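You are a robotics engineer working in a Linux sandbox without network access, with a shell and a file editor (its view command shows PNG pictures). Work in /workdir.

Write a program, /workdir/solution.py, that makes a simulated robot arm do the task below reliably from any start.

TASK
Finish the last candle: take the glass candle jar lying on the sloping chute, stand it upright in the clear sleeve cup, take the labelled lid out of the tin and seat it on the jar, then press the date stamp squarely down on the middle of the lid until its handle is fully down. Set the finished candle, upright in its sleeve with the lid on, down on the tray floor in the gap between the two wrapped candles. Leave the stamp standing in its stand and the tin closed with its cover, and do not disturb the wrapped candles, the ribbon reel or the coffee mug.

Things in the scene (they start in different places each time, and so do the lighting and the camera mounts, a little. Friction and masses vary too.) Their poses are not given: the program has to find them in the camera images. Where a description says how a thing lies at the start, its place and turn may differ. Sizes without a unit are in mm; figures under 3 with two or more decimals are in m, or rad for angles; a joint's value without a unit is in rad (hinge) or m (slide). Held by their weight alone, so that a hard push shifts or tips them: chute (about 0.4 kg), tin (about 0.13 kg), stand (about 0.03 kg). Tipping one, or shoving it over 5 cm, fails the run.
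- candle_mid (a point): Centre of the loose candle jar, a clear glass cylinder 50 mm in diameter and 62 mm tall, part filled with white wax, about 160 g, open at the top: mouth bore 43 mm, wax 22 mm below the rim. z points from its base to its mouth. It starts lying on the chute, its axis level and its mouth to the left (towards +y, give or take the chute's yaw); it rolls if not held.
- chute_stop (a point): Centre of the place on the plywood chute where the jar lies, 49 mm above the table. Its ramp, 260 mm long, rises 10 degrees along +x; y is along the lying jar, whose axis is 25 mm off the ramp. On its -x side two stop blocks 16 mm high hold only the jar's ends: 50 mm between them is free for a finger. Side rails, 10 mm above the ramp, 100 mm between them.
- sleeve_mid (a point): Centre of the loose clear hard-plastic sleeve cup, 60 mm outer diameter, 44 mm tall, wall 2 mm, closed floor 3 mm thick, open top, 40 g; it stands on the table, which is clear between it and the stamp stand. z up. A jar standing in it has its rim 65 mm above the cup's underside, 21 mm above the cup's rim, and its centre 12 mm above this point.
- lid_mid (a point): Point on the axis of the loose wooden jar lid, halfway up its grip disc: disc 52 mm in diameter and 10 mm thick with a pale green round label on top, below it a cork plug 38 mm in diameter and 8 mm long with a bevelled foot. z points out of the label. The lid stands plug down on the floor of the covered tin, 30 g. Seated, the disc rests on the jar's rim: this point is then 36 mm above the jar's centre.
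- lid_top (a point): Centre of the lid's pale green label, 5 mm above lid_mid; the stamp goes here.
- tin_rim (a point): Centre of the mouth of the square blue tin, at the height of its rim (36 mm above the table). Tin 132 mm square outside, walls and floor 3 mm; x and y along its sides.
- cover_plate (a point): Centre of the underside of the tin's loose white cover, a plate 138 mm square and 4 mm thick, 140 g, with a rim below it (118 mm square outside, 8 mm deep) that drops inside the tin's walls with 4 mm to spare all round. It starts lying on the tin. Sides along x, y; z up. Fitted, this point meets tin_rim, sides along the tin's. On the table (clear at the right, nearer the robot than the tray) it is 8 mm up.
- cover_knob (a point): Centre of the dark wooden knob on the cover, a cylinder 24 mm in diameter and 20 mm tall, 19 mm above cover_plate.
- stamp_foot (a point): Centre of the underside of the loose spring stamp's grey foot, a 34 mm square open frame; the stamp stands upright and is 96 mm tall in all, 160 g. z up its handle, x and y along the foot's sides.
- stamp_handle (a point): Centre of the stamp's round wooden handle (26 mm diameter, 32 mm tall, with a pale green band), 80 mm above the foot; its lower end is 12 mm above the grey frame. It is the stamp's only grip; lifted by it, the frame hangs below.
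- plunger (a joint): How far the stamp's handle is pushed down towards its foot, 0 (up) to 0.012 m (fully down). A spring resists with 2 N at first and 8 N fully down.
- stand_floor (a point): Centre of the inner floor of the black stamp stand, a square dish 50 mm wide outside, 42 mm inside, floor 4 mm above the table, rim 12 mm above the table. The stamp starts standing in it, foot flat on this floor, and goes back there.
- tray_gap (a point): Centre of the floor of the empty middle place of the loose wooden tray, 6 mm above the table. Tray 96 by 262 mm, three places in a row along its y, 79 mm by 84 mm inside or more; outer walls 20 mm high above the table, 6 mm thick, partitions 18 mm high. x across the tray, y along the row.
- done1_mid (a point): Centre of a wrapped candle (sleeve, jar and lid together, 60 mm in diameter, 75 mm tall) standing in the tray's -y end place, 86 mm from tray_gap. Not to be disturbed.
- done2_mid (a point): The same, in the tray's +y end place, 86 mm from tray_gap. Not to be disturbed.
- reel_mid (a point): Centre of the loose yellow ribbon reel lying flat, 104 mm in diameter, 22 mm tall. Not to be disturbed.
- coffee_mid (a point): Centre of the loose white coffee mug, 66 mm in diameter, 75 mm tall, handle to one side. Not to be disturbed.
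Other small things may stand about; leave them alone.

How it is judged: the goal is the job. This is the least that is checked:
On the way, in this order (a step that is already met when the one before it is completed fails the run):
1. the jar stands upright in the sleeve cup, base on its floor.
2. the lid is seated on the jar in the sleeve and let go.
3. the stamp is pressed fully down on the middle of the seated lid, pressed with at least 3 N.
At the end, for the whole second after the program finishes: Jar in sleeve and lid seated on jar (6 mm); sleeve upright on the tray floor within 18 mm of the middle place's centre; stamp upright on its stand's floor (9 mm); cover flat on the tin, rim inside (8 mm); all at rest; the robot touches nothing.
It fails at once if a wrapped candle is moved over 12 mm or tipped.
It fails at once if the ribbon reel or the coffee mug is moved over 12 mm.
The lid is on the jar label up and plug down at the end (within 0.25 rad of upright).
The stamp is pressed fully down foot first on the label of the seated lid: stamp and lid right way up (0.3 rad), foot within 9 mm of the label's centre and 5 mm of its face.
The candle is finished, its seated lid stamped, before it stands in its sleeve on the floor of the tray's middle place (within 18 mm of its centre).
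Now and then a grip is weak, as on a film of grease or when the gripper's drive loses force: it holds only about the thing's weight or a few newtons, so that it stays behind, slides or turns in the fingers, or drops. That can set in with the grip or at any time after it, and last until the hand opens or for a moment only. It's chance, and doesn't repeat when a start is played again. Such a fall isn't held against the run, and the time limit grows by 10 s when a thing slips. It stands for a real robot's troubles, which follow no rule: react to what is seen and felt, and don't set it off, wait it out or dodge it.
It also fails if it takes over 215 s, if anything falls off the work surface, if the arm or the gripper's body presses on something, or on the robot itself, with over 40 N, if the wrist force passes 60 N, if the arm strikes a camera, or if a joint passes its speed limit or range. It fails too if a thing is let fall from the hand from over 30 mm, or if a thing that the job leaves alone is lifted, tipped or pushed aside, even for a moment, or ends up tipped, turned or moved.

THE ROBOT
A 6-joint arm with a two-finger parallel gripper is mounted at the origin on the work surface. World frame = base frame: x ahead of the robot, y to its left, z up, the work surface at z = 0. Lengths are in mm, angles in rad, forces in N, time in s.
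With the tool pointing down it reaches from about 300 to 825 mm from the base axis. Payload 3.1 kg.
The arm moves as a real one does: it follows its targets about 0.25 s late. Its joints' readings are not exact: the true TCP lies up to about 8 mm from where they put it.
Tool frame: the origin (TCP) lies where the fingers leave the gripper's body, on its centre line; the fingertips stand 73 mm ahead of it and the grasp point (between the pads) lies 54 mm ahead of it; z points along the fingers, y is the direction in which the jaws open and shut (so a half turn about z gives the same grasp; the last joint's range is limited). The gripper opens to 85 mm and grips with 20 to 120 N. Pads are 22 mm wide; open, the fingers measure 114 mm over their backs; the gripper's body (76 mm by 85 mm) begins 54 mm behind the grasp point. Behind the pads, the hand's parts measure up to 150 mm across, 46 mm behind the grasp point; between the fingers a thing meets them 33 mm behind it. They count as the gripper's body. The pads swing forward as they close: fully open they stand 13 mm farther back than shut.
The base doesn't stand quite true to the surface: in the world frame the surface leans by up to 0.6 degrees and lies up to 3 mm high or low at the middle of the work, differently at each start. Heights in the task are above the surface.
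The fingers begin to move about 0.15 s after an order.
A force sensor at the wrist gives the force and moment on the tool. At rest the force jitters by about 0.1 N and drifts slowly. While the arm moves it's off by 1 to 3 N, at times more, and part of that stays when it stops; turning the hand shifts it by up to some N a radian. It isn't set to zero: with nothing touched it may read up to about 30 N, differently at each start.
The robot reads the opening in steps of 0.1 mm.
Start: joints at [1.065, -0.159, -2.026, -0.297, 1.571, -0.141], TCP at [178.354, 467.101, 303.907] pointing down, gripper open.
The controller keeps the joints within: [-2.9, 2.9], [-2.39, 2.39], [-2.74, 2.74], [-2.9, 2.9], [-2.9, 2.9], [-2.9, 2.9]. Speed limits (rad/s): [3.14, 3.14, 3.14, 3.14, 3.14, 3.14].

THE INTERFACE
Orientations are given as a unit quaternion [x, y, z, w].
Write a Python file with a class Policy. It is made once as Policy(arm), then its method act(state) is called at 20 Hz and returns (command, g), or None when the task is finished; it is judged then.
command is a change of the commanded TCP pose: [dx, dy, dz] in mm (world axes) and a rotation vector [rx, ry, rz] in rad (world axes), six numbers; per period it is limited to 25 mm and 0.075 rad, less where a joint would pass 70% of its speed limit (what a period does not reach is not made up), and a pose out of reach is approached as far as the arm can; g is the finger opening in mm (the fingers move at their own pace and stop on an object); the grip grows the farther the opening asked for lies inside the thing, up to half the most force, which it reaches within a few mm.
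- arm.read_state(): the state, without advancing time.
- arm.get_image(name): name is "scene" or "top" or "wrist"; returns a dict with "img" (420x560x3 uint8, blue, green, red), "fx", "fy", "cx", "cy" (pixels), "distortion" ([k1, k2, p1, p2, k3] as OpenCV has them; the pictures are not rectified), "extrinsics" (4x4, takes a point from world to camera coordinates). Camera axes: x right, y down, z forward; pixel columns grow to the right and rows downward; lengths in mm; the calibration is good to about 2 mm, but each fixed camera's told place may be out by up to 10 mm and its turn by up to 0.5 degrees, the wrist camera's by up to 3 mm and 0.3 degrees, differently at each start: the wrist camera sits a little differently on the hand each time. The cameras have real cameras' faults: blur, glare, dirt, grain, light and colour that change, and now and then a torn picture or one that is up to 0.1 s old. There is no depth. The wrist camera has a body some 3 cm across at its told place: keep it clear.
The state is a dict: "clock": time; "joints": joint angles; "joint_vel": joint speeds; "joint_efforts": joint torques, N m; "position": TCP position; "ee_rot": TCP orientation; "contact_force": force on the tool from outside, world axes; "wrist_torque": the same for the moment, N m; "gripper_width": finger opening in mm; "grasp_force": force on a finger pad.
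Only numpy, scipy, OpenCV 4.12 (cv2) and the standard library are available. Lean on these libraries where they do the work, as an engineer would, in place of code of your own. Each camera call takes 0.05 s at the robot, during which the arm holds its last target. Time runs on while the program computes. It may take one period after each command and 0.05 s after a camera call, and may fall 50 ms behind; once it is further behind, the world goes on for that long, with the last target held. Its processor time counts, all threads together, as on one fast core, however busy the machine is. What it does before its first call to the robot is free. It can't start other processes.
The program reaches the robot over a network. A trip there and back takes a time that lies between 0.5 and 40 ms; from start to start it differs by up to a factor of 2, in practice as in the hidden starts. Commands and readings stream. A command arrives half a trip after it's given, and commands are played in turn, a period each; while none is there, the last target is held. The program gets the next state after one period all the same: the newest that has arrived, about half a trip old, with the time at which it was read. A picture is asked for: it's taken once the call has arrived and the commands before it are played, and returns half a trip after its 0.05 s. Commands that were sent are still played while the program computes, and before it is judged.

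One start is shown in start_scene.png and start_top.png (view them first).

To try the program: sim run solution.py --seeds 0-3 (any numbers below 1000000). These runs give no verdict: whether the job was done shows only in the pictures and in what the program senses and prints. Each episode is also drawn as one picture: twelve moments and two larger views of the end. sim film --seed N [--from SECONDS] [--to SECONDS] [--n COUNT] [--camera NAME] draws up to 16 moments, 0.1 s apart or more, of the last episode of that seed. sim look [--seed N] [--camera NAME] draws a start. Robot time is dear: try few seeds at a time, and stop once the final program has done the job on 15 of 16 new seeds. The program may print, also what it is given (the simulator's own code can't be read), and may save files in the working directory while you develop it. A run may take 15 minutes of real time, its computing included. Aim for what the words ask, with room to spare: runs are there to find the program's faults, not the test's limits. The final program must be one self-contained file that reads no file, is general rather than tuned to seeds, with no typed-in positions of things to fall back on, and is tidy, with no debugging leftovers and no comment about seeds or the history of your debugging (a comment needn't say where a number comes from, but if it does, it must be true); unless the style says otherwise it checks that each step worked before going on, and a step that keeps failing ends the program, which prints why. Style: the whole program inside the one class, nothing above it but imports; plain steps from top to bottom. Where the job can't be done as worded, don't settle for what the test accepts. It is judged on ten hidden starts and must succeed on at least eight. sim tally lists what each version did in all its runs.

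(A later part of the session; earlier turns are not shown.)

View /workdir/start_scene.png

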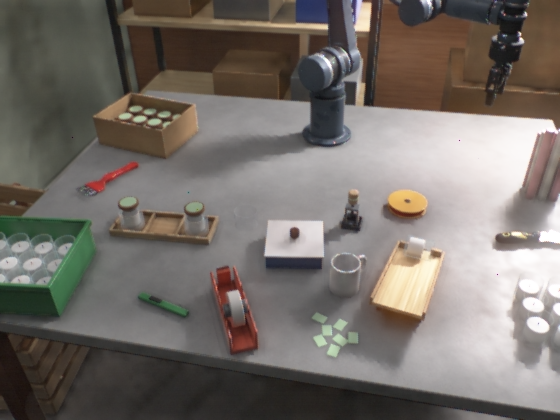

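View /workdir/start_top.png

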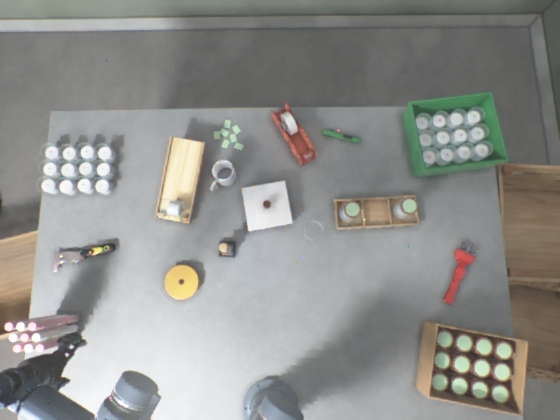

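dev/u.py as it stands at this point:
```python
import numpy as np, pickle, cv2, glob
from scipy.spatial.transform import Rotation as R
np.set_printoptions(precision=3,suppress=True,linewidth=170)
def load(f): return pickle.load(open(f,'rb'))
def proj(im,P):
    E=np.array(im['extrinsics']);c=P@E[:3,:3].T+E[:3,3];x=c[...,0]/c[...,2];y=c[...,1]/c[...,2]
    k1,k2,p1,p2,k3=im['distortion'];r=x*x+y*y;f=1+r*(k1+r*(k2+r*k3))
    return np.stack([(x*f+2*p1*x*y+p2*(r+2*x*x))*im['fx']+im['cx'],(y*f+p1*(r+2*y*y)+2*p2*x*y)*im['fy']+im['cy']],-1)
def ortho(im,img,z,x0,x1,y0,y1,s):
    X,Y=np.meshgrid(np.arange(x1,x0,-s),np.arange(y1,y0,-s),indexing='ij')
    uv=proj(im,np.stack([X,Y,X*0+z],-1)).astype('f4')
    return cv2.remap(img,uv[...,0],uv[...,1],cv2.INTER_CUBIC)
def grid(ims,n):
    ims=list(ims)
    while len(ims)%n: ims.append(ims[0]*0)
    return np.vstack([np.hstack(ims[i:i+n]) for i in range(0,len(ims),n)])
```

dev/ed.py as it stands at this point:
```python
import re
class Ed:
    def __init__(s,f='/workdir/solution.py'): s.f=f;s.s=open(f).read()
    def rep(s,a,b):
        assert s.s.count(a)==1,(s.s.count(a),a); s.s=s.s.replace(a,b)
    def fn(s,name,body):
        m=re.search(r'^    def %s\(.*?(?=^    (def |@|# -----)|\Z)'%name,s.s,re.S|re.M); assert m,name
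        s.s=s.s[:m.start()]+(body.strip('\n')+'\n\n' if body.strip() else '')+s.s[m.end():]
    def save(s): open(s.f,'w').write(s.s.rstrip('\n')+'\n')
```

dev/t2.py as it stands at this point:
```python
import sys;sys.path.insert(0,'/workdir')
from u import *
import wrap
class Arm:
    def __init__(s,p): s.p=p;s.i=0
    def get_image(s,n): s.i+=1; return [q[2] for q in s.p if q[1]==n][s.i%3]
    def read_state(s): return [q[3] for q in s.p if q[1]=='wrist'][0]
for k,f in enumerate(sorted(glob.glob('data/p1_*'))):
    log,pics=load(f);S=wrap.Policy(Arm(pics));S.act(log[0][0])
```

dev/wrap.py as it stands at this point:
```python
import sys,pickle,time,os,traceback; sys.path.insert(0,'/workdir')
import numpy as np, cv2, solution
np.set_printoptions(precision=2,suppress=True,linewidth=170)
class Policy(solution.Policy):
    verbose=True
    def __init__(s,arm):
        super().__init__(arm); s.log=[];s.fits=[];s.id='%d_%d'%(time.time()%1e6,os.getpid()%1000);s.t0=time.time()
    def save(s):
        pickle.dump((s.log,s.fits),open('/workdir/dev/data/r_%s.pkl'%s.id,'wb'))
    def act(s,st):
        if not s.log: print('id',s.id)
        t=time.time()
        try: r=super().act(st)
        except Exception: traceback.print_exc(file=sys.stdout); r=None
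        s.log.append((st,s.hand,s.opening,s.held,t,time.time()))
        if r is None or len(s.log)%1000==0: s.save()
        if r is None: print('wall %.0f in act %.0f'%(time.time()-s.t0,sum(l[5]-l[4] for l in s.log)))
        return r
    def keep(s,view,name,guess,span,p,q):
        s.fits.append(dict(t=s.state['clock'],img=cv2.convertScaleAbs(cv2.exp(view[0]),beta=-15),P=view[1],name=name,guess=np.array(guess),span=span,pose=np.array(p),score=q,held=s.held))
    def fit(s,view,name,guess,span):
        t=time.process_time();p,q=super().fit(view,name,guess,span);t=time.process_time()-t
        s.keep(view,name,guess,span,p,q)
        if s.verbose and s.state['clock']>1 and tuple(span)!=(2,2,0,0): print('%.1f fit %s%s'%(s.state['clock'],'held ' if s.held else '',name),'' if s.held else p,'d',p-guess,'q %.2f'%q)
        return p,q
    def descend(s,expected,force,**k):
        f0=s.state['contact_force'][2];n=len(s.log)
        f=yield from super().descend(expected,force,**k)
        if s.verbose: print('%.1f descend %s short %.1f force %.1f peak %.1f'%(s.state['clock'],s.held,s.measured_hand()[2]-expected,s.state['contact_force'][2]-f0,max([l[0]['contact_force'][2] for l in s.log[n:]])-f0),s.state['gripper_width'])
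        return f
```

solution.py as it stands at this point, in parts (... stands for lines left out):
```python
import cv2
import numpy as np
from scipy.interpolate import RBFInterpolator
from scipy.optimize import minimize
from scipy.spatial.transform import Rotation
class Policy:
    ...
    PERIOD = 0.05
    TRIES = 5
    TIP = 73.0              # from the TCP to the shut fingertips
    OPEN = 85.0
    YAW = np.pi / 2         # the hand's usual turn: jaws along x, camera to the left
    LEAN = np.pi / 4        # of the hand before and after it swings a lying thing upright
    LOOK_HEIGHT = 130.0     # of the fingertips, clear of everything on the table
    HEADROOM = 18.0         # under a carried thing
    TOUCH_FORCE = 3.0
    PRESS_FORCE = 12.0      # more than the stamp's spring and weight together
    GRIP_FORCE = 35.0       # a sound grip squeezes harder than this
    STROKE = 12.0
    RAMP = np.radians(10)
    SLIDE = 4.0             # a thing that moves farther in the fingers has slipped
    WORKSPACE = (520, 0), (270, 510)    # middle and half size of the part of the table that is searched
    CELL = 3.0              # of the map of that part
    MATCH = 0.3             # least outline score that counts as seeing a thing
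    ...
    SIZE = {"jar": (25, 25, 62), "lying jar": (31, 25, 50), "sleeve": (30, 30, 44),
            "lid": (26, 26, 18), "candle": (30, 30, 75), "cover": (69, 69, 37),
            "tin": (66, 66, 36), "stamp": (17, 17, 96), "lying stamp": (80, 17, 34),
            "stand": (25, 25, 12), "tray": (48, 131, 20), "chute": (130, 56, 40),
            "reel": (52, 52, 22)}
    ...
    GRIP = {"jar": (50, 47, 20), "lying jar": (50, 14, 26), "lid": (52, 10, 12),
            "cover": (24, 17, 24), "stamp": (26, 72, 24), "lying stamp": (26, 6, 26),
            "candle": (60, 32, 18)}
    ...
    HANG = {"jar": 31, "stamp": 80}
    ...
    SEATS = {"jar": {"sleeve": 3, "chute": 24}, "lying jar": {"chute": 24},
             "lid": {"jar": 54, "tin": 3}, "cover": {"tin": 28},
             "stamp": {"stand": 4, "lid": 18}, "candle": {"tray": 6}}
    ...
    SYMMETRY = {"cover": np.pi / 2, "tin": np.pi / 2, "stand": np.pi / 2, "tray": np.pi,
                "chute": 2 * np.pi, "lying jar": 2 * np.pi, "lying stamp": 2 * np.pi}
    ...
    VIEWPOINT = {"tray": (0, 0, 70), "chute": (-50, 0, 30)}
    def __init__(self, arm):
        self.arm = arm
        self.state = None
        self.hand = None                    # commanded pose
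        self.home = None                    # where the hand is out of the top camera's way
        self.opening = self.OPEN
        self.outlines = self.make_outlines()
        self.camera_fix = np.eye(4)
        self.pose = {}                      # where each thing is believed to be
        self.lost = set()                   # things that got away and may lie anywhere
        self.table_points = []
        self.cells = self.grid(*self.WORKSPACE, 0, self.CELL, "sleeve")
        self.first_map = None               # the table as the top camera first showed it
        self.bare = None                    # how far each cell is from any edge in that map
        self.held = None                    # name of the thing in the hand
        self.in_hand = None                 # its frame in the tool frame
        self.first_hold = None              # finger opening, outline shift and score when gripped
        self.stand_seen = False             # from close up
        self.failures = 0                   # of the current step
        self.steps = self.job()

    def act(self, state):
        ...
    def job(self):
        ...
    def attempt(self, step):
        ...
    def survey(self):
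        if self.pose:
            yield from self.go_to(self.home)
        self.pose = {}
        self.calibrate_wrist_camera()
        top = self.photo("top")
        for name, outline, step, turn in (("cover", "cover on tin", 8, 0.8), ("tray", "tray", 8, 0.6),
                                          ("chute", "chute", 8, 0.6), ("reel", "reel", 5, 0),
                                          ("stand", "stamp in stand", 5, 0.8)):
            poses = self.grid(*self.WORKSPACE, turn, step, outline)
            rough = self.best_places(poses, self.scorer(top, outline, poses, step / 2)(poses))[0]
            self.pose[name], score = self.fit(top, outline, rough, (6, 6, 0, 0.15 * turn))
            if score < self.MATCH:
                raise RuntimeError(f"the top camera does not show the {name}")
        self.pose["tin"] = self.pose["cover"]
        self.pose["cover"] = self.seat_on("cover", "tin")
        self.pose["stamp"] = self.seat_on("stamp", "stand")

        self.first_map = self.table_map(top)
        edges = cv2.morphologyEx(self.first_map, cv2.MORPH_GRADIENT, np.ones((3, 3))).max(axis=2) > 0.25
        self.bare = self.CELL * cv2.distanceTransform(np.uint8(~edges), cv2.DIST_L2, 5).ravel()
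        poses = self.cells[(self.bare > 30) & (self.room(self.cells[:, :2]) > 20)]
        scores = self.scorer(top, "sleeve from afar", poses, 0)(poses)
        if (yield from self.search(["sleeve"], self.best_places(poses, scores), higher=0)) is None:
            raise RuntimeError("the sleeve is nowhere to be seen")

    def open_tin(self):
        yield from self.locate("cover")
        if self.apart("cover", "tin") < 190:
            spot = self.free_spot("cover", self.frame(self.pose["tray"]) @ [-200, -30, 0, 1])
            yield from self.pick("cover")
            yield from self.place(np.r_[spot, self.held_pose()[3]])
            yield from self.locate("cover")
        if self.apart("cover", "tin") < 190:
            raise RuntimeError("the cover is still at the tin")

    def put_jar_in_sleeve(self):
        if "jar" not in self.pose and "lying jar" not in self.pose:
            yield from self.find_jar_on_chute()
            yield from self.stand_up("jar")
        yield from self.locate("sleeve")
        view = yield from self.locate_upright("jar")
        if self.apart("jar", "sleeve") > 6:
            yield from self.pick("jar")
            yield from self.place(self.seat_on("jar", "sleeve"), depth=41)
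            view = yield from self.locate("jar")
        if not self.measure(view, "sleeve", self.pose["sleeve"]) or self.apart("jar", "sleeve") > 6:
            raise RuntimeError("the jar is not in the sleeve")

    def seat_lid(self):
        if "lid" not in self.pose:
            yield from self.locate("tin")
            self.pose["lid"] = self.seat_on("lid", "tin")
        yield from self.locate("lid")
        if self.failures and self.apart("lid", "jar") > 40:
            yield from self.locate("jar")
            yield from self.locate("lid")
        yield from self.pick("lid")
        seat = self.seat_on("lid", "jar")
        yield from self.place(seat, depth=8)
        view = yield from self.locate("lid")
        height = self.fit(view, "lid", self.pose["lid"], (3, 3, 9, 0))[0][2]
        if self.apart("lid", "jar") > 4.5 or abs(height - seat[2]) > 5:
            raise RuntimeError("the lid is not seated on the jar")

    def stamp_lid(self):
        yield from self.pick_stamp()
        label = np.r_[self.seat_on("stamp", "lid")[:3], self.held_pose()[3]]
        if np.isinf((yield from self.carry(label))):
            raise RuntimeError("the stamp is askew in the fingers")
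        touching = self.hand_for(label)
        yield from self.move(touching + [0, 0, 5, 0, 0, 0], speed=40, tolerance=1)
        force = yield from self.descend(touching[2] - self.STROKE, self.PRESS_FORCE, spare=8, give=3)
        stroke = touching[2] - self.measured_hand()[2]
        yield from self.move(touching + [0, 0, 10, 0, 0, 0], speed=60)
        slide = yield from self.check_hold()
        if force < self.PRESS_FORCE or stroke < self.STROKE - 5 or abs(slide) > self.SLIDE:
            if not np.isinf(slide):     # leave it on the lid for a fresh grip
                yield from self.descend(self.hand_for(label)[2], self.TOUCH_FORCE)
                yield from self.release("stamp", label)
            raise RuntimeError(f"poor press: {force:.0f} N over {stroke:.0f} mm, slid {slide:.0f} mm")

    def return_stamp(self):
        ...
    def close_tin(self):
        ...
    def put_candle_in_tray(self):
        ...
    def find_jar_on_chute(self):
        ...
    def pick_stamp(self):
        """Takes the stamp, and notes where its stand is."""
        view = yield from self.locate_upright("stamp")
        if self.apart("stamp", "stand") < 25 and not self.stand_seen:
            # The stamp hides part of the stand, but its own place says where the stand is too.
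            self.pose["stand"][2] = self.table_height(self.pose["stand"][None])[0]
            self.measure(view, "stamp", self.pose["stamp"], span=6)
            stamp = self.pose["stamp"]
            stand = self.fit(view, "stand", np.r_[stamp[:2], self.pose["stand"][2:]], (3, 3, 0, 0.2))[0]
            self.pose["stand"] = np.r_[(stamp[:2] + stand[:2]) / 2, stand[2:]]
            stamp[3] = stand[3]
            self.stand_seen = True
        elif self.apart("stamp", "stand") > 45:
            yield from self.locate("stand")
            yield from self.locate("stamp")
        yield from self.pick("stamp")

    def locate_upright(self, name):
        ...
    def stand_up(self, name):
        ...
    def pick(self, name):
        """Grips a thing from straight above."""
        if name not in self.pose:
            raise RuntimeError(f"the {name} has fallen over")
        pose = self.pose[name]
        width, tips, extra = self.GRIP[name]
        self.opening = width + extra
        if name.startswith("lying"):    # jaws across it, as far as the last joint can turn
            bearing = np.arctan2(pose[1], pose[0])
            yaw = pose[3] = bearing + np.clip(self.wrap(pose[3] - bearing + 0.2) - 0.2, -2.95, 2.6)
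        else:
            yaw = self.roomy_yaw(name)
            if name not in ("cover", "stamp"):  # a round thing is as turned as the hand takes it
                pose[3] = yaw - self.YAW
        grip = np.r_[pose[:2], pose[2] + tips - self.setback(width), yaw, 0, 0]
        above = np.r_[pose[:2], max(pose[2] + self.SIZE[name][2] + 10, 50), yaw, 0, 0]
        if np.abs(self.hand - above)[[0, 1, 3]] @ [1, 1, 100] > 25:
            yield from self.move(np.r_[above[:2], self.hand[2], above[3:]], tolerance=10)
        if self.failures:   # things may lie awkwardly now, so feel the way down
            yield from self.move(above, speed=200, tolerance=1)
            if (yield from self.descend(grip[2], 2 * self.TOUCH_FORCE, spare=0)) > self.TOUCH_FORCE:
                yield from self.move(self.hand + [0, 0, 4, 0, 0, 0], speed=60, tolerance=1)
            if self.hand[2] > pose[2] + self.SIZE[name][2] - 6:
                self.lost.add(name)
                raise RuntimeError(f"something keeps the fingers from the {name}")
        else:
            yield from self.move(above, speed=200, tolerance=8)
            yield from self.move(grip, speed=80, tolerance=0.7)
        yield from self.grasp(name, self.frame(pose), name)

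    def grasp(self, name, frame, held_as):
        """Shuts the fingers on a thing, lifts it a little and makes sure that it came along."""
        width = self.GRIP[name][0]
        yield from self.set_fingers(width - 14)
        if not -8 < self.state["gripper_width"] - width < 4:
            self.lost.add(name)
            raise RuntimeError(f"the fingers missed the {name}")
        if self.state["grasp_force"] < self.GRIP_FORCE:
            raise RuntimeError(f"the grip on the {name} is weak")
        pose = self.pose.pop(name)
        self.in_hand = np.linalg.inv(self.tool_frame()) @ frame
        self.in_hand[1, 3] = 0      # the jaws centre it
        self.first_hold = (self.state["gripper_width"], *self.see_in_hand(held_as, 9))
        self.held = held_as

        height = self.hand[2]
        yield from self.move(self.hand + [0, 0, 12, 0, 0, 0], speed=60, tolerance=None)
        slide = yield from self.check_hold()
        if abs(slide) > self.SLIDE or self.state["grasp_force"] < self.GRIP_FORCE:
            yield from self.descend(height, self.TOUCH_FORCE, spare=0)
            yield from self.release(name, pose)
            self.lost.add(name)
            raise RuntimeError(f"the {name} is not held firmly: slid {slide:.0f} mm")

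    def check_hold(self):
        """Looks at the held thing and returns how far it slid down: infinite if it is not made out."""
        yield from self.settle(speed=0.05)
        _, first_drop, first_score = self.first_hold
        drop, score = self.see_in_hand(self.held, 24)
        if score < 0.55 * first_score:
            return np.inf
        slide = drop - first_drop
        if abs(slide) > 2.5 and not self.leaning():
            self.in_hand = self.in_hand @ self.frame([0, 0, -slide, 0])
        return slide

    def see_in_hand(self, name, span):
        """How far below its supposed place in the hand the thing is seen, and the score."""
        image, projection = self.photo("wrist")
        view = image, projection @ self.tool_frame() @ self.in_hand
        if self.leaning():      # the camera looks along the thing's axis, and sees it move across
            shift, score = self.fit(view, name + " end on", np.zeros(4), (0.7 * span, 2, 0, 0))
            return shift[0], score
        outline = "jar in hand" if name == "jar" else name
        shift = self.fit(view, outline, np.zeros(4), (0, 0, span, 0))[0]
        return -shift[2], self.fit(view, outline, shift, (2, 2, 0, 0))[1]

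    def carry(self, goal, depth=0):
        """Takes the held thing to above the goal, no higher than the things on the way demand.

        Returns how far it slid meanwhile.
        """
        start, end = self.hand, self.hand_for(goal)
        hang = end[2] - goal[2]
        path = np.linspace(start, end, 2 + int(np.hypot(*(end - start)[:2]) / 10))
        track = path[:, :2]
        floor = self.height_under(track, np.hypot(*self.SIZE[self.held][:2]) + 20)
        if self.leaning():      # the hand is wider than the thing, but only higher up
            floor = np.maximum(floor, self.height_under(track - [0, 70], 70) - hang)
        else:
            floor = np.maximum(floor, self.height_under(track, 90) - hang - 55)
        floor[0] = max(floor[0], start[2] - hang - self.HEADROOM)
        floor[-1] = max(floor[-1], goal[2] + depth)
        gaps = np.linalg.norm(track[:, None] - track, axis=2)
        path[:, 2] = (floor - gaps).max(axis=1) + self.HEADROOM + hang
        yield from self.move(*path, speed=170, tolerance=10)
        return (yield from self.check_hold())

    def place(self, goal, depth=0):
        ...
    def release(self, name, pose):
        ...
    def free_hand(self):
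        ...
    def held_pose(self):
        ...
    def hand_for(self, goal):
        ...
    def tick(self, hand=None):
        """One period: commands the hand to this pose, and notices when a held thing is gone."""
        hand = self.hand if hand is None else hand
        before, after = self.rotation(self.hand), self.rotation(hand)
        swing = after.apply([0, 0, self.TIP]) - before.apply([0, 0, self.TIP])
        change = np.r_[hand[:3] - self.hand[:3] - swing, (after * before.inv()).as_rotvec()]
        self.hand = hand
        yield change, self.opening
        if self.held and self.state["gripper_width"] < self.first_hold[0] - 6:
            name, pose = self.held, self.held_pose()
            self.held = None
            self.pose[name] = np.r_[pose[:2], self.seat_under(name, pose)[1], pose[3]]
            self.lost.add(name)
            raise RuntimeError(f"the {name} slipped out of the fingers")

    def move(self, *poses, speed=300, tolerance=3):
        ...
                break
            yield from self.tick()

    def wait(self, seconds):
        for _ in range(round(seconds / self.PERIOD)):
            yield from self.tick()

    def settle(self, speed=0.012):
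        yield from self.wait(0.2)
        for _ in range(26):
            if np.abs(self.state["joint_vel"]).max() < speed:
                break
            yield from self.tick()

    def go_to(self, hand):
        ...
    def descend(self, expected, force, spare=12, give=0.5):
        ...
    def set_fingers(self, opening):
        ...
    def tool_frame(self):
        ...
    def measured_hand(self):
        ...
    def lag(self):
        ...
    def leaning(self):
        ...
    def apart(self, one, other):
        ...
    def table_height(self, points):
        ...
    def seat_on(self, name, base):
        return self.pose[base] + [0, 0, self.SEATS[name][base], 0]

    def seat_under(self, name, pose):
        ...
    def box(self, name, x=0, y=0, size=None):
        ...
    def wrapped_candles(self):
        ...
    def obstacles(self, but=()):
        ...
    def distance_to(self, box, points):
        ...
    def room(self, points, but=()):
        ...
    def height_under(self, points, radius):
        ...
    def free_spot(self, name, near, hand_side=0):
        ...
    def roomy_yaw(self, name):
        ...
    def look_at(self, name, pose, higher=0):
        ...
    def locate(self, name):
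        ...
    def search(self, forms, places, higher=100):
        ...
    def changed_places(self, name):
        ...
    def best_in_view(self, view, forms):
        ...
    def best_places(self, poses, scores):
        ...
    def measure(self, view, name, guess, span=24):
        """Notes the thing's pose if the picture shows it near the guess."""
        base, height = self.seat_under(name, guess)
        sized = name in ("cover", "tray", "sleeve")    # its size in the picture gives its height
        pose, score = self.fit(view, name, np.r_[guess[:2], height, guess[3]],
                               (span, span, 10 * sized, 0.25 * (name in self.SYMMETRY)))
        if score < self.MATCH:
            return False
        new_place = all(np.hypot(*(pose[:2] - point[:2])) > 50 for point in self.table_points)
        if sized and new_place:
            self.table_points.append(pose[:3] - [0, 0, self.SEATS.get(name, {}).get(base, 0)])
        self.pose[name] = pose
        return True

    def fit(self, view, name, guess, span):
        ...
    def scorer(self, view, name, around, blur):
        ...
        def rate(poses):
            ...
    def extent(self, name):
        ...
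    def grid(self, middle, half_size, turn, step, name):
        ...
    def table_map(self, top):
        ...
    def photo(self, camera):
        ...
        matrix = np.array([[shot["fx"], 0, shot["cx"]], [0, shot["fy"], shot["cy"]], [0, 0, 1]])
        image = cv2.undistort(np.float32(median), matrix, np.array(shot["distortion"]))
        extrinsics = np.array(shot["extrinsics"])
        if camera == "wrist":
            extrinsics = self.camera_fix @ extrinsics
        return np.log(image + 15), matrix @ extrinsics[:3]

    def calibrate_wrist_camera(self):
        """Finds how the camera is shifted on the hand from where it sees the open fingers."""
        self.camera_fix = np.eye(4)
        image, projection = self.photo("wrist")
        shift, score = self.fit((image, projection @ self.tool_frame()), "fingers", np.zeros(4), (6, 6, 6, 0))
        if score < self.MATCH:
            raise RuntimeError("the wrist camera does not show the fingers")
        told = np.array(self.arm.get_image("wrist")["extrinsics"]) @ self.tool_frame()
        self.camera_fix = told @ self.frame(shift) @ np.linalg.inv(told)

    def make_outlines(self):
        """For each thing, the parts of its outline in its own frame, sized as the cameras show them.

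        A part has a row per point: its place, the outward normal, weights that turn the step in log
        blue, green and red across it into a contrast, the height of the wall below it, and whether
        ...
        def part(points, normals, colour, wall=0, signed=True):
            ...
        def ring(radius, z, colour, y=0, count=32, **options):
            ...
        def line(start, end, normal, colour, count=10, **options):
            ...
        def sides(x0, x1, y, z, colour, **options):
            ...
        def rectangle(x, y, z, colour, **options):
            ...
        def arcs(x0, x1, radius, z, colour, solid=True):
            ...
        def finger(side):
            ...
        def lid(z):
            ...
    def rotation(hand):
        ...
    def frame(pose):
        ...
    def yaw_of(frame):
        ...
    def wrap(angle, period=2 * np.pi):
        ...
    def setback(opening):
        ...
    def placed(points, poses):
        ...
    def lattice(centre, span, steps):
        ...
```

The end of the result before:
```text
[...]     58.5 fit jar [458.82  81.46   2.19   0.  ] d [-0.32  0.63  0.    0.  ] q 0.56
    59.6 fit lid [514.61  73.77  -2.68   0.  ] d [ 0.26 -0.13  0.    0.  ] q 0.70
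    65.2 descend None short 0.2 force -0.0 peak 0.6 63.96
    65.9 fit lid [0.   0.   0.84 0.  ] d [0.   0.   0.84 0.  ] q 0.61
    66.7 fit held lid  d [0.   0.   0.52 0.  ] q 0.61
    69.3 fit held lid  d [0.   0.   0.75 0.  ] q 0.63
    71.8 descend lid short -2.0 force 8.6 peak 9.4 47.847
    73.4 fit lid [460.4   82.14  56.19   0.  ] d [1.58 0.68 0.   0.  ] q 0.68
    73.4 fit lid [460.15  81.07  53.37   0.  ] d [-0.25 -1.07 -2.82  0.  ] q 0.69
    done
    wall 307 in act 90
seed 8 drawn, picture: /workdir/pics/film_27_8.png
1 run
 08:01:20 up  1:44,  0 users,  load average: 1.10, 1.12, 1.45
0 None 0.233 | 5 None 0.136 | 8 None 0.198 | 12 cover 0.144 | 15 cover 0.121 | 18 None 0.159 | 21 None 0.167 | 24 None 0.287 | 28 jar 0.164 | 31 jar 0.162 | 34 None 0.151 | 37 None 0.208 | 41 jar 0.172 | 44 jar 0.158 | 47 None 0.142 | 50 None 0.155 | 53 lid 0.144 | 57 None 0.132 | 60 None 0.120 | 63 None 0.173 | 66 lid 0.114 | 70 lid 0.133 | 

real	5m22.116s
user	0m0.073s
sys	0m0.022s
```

```bash
cd /workdir/dev; python3 - <<'E'
from u import *
R_=[]
for f in sorted(glob.glob('data/p2_*')):
    for tag,n,ims,st,info in load(f)[1]:
        a=np.array([cv2.GaussianBlur(i['img'].astype('f4'),(0,0),1.5) for i in ims]);m=np.median(a,0)
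        for i in range(3):
            d=np.abs(a[i]/a[i].mean()*m.mean()-m).max(2);R_.append((np.percentile(d,99.7),tag,n,ims[i]['img'],d))
R_.sort(key=lambda r:-r[0]);print(len(R_),[(round(float(r[0]),1),r[1]) for r in R_[:14]],np.median([r[0] for r in R_]))
cv2.imwrite('a.png',grid([r[3] for r in R_[:3]]+[cv2.cvtColor(np.uint8(np.clip(r[4]*10,0,255)),8) for r in R_[:3]],3))
E
```

View /workdir/dev/a.png

```text
228 [(12.3, 'top2'), (10.6, 'top'), (9.2, 'top'), (8.4, 'top'), (8.2, 'top2'), (8.2, 'open50'), (8.2, 'top2'), (5.1, 'parked'), (4.9, 'open50'), (4.0, 'open50'), (3.9, 'parked'), (3.5, 'open50'), (3.5, 'open50'), (3.3, 'top2')] 1.3202589
```

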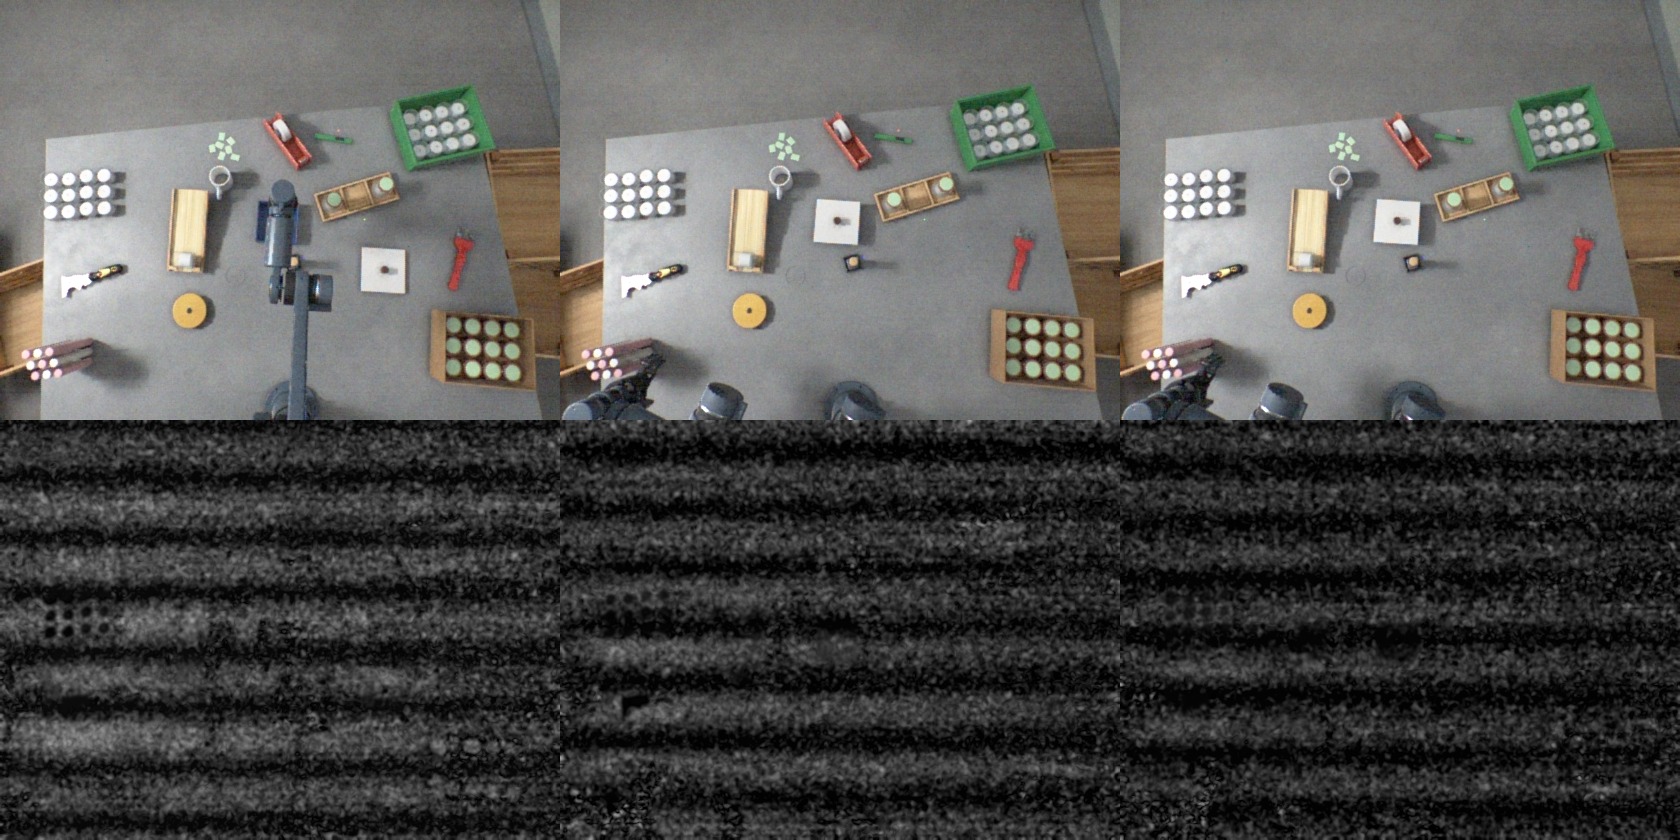

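```bash
cd /workdir/dev; python3 - <<'E'
from ed import Ed
e=Ed()
e.fn('photo','''
    def photo(self, camera, frames=3):
        """A view: the logarithm of the rectified median of a few pictures, and its projection matrix."""
        shots = [self.arm.get_image(camera) for _ in range(frames)]
        self.state = self.arm.read_state()
        shot = shots[-1]
        matrix = np.array([[shot["fx"], 0, shot["cx"]], [0, shot["fy"], shot["cy"]], [0, 0, 1]])
        median = np.float32(np.median([each["img"] for each in shots], axis=0))
        image = np.log(cv2.undistort(median, matrix, np.array(shot["distortion"])) + 15)
        if camera == "wrist" and self.hand_camera is not None:
            return image, self.hand_camera @ np.linalg.inv(self.tool_frame())
        return image, matrix @ np.array(shot["extrinsics"])[:3]
''')
e.fn('calibrate_wrist_camera','''
    def calibrate_wrist_camera(self):
        """Finds how the camera is shifted on the hand from where it sees the open fingers."""
        image, projection = self.photo("wrist")
        told = projection @ self.tool_frame()
        shift, score = self.fit((image, told), "fingers", np.zeros(4), (6, 6, 6, 0))
        if score < self.MATCH:
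            raise RuntimeError("the wrist camera does not show the fingers")
        self.hand_camera = told @ self.frame(shift)
''')
e.rep("self.camera_fix = np.eye(4)\n","self.hand_camera = None             # the wrist camera's projection matrix in the tool frame\n")
e.rep('''        image, projection = self.photo("wrist")
        view = image, projection @ self.tool_frame() @ self.in_hand
''','''        view = self.photo("wrist", frames=1)[0], self.hand_camera @ self.in_hand
''')
e.fn('check_hold','''
    def check_hold(self):
        """Looks at the held thing and returns how far it slid down: infinite if it is not made out."""
        _, first_drop, first_score = self.first_hold
        for _ in range(2):      # a second picture confirms bad news
            drop, score = self.see_in_hand(self.held, 24)
            slide = drop - first_drop if score > 0.55 * first_score else np.inf
            if abs(slide) < 2.5:
                return slide
        if np.isfinite(slide) and not self.leaning():
            self.in_hand = self.in_hand @ self.frame([0, 0, -slide, 0])
        return slide
''')
e.s=e.s.replace('(yield from self.check_hold())','self.check_hold()').replace('yield from self.check_hold()','self.check_hold()')
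e.rep('[0, 0, 12, 0, 0, 0], speed=60, tolerance=None)','[0, 0, 12, 0, 0, 0], speed=60, tolerance=2)')
e.rep('speed=170, tolerance=10)','speed=170, tolerance=5)')
e.rep('''    def settle(self, speed=0.012):''','''    def settle(self):''')
e.rep('.max() < speed:','.max() < 0.012:')
e.rep('''        yield from self.set_fingers(width - 14)
''','''        # Should the sleeve slip, the fingers must not catch the jar and pull it out.
        yield from self.set_fingers(53 if name == "candle" else width - 14)
''')
e.rep('< self.first_hold[0] - 6:','< (self.first_hold[0] + self.opening) / 2:')
e.fn('open_tin','''
    def open_tin(self):
        yield from self.locate("cover")
        if self.room(self.pose["cover"][:2], ["cover"]) < 100:
            spot = self.free_spot("cover", self.frame(self.pose["tray"]) @ [-200, -30, 0, 1])
            yield from self.pick("cover")
            yield from self.place(np.r_[spot, self.held_pose()[3]])
            yield from self.locate("cover")
        if self.apart("cover", "tin") < 170:
            raise RuntimeError("the cover is still at the tin")
''')
e.rep('''        view = yield from self.locate_upright("jar")
''','''        yield from self.locate_upright("jar")
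''')
e.rep('''            view = yield from self.locate("jar")
        if not self.measure(view, "sleeve", self.pose["sleeve"]) or self.apart''','''            yield from self.locate("jar")
            yield from self.locate("sleeve")
        if self.apart''')
e.rep('abs(height - seat[2]) > 5','height - seat[2] > 4')
e.rep('''        if self.apart("stamp", "stand") < 25 and not self.stand_seen:
''','''        if self.apart("stamp", "stand") > 35:
            yield from self.locate("stand")
            yield from self.locate("stamp")
        elif not self.stand_seen:
''')
e.rep('''            self.stand_seen = True
        elif self.apart("stamp", "stand") > 45:
            yield from self.locate("stand")
            yield from self.locate("stamp")
''','''        self.stand_seen = True
''')
e.fn('apart','''
    def where(self, name):
        if name not in self.pose:
            raise RuntimeError(f"the {name} has fallen over")
        return self.pose[name]

    def apart(self, one, other):
        return np.hypot(*(self.where(one) - self.where(other))[:2])
''')
e.rep('return self.pose[base] + [0, 0','return self.where(base) + [0, 0')
e.rep('''        if name not in self.pose:
            raise RuntimeError(f"the {name} has fallen over")
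        pose = self.pose[name]
''','''        pose = self.where(name)
''')
e.rep('''        if sized and new_place:''','''        if sized and new_place and not (name == "cover" and self.failures):   # it may lie on something''')
e.save()
e=Ed('wrap.py')
e.rep("s.state['gripper_width'])\n        return f","s.state['gripper_width'],round(s.state['grasp_force']))\n        return f")
e.save()
E
python3 t2.py | tail -1; cd ..; cat > dev/brief.sh <<'E'
awk '/fit .*(in hand|end on)|fit held/ { if ($0 ~ /fit held/) { n=split($0,a,"[][]"); split(a[2],d," "); q=$NF; if (d[1]^2+d[3]^2>6.25 || q<0.25) print }; next } / fit / { if ($0 ~ /fit (cover|lid|stamp|candle) \[ ?0\. +0\. /) next; if ($NF<0.42 && $1>7) print; next } {print}'
E
time sim run dev/wrap.py --seeds 10-12 > dev/o1.txt; sh dev/brief.sh < dev/o1.txt
```

```text
3.3 fit stamp in stand [ 451.32 -144.22    0.      0.31] d [1.32 0.78 0.   0.08] q 0.65
seed 10: ran (123.32 s, 4.26 s of it while the program computed)
  peaks (forces smoothed over 0.04 s; joint_speed as a share of its limit): {'wrist_N': 17.22, 'joint_speed': 0.46}
  printed:
    id 222651_701
    7.7 fit sleeve [845.75 149.69  -0.03   0.  ] d [ 0.16 -1.09 -0.03  0.  ] q 0.22
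    7.7 fit sleeve [781.06 234.93   0.71   0.  ] d [-0.53  0.14  0.71  0.  ] q 0.11
    9.6 fit sleeve [577.52 312.72   5.49   0.  ] d [-1.48  1.72  5.49  0.  ] q 0.17
    9.6 fit sleeve [375.36 322.19   8.44   0.  ] d [4.36 1.19 8.44 0.  ] q 0.15
    12.7 fit sleeve [ 563.76 -269.49    1.      0.  ] d [ 0.76 -0.49  1.    0.  ] q 0.22
    12.7 fit sleeve [ 622.64 -346.68    6.54    0.  ] d [ 1.64 -1.68  6.54  0.  ] q 0.14
    13 s, survey: the sleeve is nowhere to be seen
    21.1 fit sleeve [443.12 211.17  -7.49   0.  ] d [-1.88  1.17 -7.49  0.  ] q 0.14
    21.1 fit sleeve [523.54 204.51   6.18   0.  ] d [-1.46 -1.49  6.18  0.  ] q 0.08
    22.8 fit sleeve [501.06 -98.18   1.16   0.  ] d [ 0.06 -0.18  1.16  0.  ] q 0.15
    33.3 descend cover short 0.6 force 9.6 peak 10.0 21.771 60
    49.5 descend jar short 2.2 force 10.8 peak 11.0 48.216 63
    62.5 descend jar short -0.0 force 6.3 peak 6.3 47.724000000000004 63
    74.8 descend lid short 0.5 force 8.0 peak 9.0 47.232000000000006 62
    86.6 descend stamp short -0.8 force 18.1 peak 18.3 24.108 62
    92.6 descend stamp short -0.8 force 3.8 peak 4.1 24.108 61
    106.2 descend cover short -0.4 force 7.8 peak 8.2 21.771 60
    119.9 descend candle short -2.2 force 6.7 peak 6.8 58.056000000000004 65
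    The candle is finished.
    wall 650 in act 169
seed 11: stopped at 157.19 s: the program stopped with an error, or used up its computing time (157.19 s, 8.36 s of it while the program computed)
  peaks (forces smoothed over 0.04 s; joint_speed as a share of its limit): {'wrist_N': 47.68, 'joint_speed': 0.55}
  printed:
    Traceback (most recent call last):
      File "/workdir/dev/wrap.py", line 16, in act
        if r is None or len(s.log)%1000==0: s.save()
                                            ~~~~~~^^
      File "/workdir/dev/wrap.py", line 9, in save
        pickle.dump((s.log,s.fits),open('/workdir/dev/data/r_%s.pkl'%s.id,'wb'))
        ~~~~~~~~~~~^^^^^^^^^^^^^^^^^^^^^^^^^^^^^^^^^^^^^^^^^^^^^^^^^^^^^^^^^^^^^
    OSError: [Errno 27] File too large
    id 222651_705
    7.7 fit sleeve [448.53 301.33   7.06   0.  ] d [-3.47  0.33  7.06  0.  ] q 0.16
    7.7 fit sleeve [444.41 191.05   5.74   0.  ] d [2.41 2.05 5.74 0.  ] q 0.18
    10.5 fit sleeve [ 567.22 -311.78    3.8     0.  ] d [-1.78  2.22  3.8   0.  ] q 0.15
    22.2 descend cover short 0.9 force 8.4 peak 8.9 21.771 61
    39.1 descend jar short 1.9 force 14.7 peak 15.2 48.216 63
    51.7 descend jar short 2.2 force 9.8 peak 10.3 47.601000000000006 63
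    64.1 descend lid short 1.5 force 8.3 peak 9.0 47.601000000000006 62
    67.8 fit stamp [ 773.34 -103.87    4.      0.85] d [16.07 16.24  0.    0.  ] q 0.27
    68.8 fit stamp [ 772.86 -108.54    4.      0.85] d [15.59 11.57  0.    0.  ] q 0.24
    70.0 fit stamp [875.93 -24.93  -3.62   0.  ] d [-0.68  0.62  0.5   0.  ] q 0.40
    70.0 fit stamp [ 586.54 -196.41   -9.55    0.  ] d [-3.08 -2.85 -5.43  0.  ] q 0.40
    70.0 fit lying stamp [911.49  -9.73  -2.08   1.24] d [-0.13 -1.68  2.05  0.04] q 0.29
    70.0 fit lying stamp [829.4  -56.94   5.06   0.8 ] d [-1.71  0.11  9.18 -0.  ] q 0.26
    72.0 fit stamp [887.18 -21.18  -4.07   0.  ] d [11.25  3.75  0.    0.  ] q 0.30
    73.2 fit stand [ 761.63 -124.19   -4.12    1.09] d [ 4.36 -4.08  0.    0.24] q 0.33
    74.3 fit stamp [889.02 -20.39  -4.07   0.85] d [1.84 0.8  0.   0.  ] q 0.30
    75.4 fit stamp [868.53  -9.96  -4.07   0.85] d [-18.65  11.22   0.     0.  ] q 0.33
    79 s, stamp_lid: the fingers missed the stamp
    84.9 fit stamp [907.68 -38.26  -4.06   0.  ] d [ 0.87 -5.4   0.    0.  ] q 0.22
    90.6 fit stamp [588.84 -14.43  -7.53   0.  ] d [ 1.34 -2.93 -3.11  0.  ] q 0.41
    91.8 fit stamp [458.34  82.09  -4.46   0.  ] d [0.94 2.84 0.   0.  ] q 0.29
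    93.5 fit stamp [ 565.35 -185.68   -1.1     0.  ] d [3.35 1.32 3.15 0.  ] q 0.39
    93.5 fit lying stamp [456.84  58.13   1.88   1.05] d [3.34 0.13 6.13 0.05] q 0.30
    93.5 fit lying stamp [825.75 -62.45 -10.15   2.28] d [ 1.25 -1.45 -5.9   0.08] q 0.27
    95.6 fit stamp [ 773.18 -102.6    -0.12    0.  ] d [7.8  3.52 0.   0.  ] q 0.34
    98.6 descend None short 0.3 force 0.2 peak 1.2 50.061 0
    99 s, stamp_lid: the fingers missed the stamp
    101.4 fit stamp [874.73 -22.01  -0.35   0.  ] d [-4.66  1.97  3.77  0.  ] q 0.40
    101.4 fit lying stamp [913.28  -9.58  -8.07   1.23] d [-1.11  0.4  -3.96  0.03] q 0.26
    101.4 fit lying stamp [833.62 -60.34   2.72  -2.42] d [-3.77  2.13  6.83 -0.02] q 0.25
    103.9 fit stamp [ 598.83 -200.65   -4.33    0.  ] d [ 8.07 -9.39  0.    0.  ] q 0.14
    110.9 fit stamp [458.34  81.98  -4.46   0.  ] d [0.99 2.73 0.   0.  ] q 0.28
    112.6 fit stamp [ 565.77 -183.77    2.36    0.  ] d [3.27 3.23 6.62 0.  ] q 0.39
    112.6 fit lying stamp [456.84  58.09   2.06   1.07] d [2.84 0.09 6.32 0.07] q 0.30
    112.6 fit lying stamp [826.84 -62.46 -10.47   2.23] d [ 1.84 -1.46 -6.21  0.03] q 0.28
    114.6 fit stamp [ 773.54 -102.5    -0.12    0.  ] d [8.43 3.8  0.   0.  ] q 0.33
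    117.6 descend None short 0.3 force -0.0 peak 0.5 50.061 0
    118 s, stamp_lid: the fingers missed the stamp
    120.3 fit stamp [874.65 -21.92  -0.8    0.  ] d [-4.76  1.92  3.32  0.  ] q 0.39
    120.3 fit lying stamp [911.71  -9.62  -4.7    1.22] d [-2.7   0.22 -0.59  0.02] q 0.27
    120.3 fit lying stamp [830.28 -58.77   0.05   0.79] d [-0.13  0.07  4.17 -0.01] q 0.24
    122.5 fit stamp [ 598.29 -200.88   -4.33    0.  ] d [ 9.37 -8.15  0.    0.  ] q 0.15
    129.5 fit stamp [458.68  82.2   -4.46   0.  ] d [0.71 2.44 0.   0.  ] q 0.29
    131.2 fit stamp [ 563.35 -189.52   -7.39    0.  ] d [ 1.35 -2.52 -3.14  0.  ] q 0.39
    131.2 fit lying stamp [456.72  57.81   1.97   1.06] d [ 3.22 -0.19  6.23  0.06] q 0.31
    131.2 fit lying stamp [827.55 -62.3  -10.46   2.23] d [ 3.05 -1.3  -6.2   0.03] q 0.29
    133.4 fit stamp [ 773.58 -102.91   -0.12    0.  ] d [8.23 4.75 0.   0.  ] q 0.32
    136.4 descend None short 0.3 force -0.2 peak 0.2 50.061 0
    137 s, stamp_lid: the fingers missed the stamp
    139.2 fit stamp [875.96 -24.43   2.54   0.  ] d [-3.4  -0.2   6.66  0.  ] q 0.38
    139.2 fit lying stamp [915.44 -10.6   -8.47   1.27] d [ 1.07 -0.38 -4.36  0.07] q 0.28
    139.2 fit lying stamp [835.33 -55.29 -10.63  -2.62] d [ 1.46  0.43 -6.51 -0.02] q 0.27
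    141.7 fit stamp [ 598.98 -200.68   -4.33    0.  ] d [ 7.92 -9.61  0.    0.  ] q 0.14
    148.7 fit stamp [458.45  81.94  -4.46   0.  ] d [1.15 2.69 0.   0.  ] q 0.28
    150.5 fit stamp [ 565.62 -190.95   -0.57    0.  ] d [3.62 1.55 3.7  0.  ] q 0.38
    150.5 fit lying stamp [832.07 -56.12 -11.57   2.34] d [ 4.07 -0.12 -7.3   0.14] q 0.21
    150.5 fit lying stamp [ 421.98 -207.4   -13.06   -0.44] d [-3.52  2.6  -8.79  0.16] q 0.18
    153.0 fit stamp [ 773.1  -103.68   -0.12    0.  ] d [11.25  1.78  0.    0.  ] q 0.31
    156.1 descend None short 0.3 force -0.1 peak 1.1 50.061 0
    157 s, stamp_lid: the fingers missed the stamp
    Giving up: stamp_lid failed 5 times
seed 12: ran (105.12 s, 2.15 s of it while the program computed)
  peaks (forces smoothed over 0.04 s; joint_speed as a share of its limit): {'wrist_N': 15.96, 'joint_speed': 0.48}
  printed:
    id 222651_702
    16.1 descend cover short 0.2 force 10.1 peak 10.7 21.771 60
    32.9 descend jar short 0.4 force 10.6 peak 11.8 48.093 63
    45.5 descend jar short 1.1 force 9.2 peak 9.7 47.355000000000004 63
    58.5 descend lid short -0.1 force 5.2 peak 5.6 47.355000000000004 62
    68.8 descend stamp short 1.1 force 17.2 peak 17.0 23.985000000000003 62
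    74.2 descend stamp short -0.6 force 4.1 peak 4.3 23.985000000000003 60
    87.8 descend cover short -0.6 force 7.3 peak 7.8 21.771 60
    96.4 fit held candle  d [ 0.    0.   -1.36  0.  ] q 0.20
    98.4 fit held candle  d [ 0.    0.   -0.33  0.  ] q 0.20
    101.7 descend candle short -1.7 force 6.7 peak 6.8 57.687000000000005 65
    The candle is finished.
    wall 549 in act 135
seed 10 drawn, picture: /workdir/pics/film_30_10.png
seed 11 drawn, picture: /workdir/pics/film_30_11.png
seed 12 drawn, picture: /workdir/pics/film_30_12.png
3 run

real	15m3.233s
user	0m0.084s
sys	0m0.028s
```

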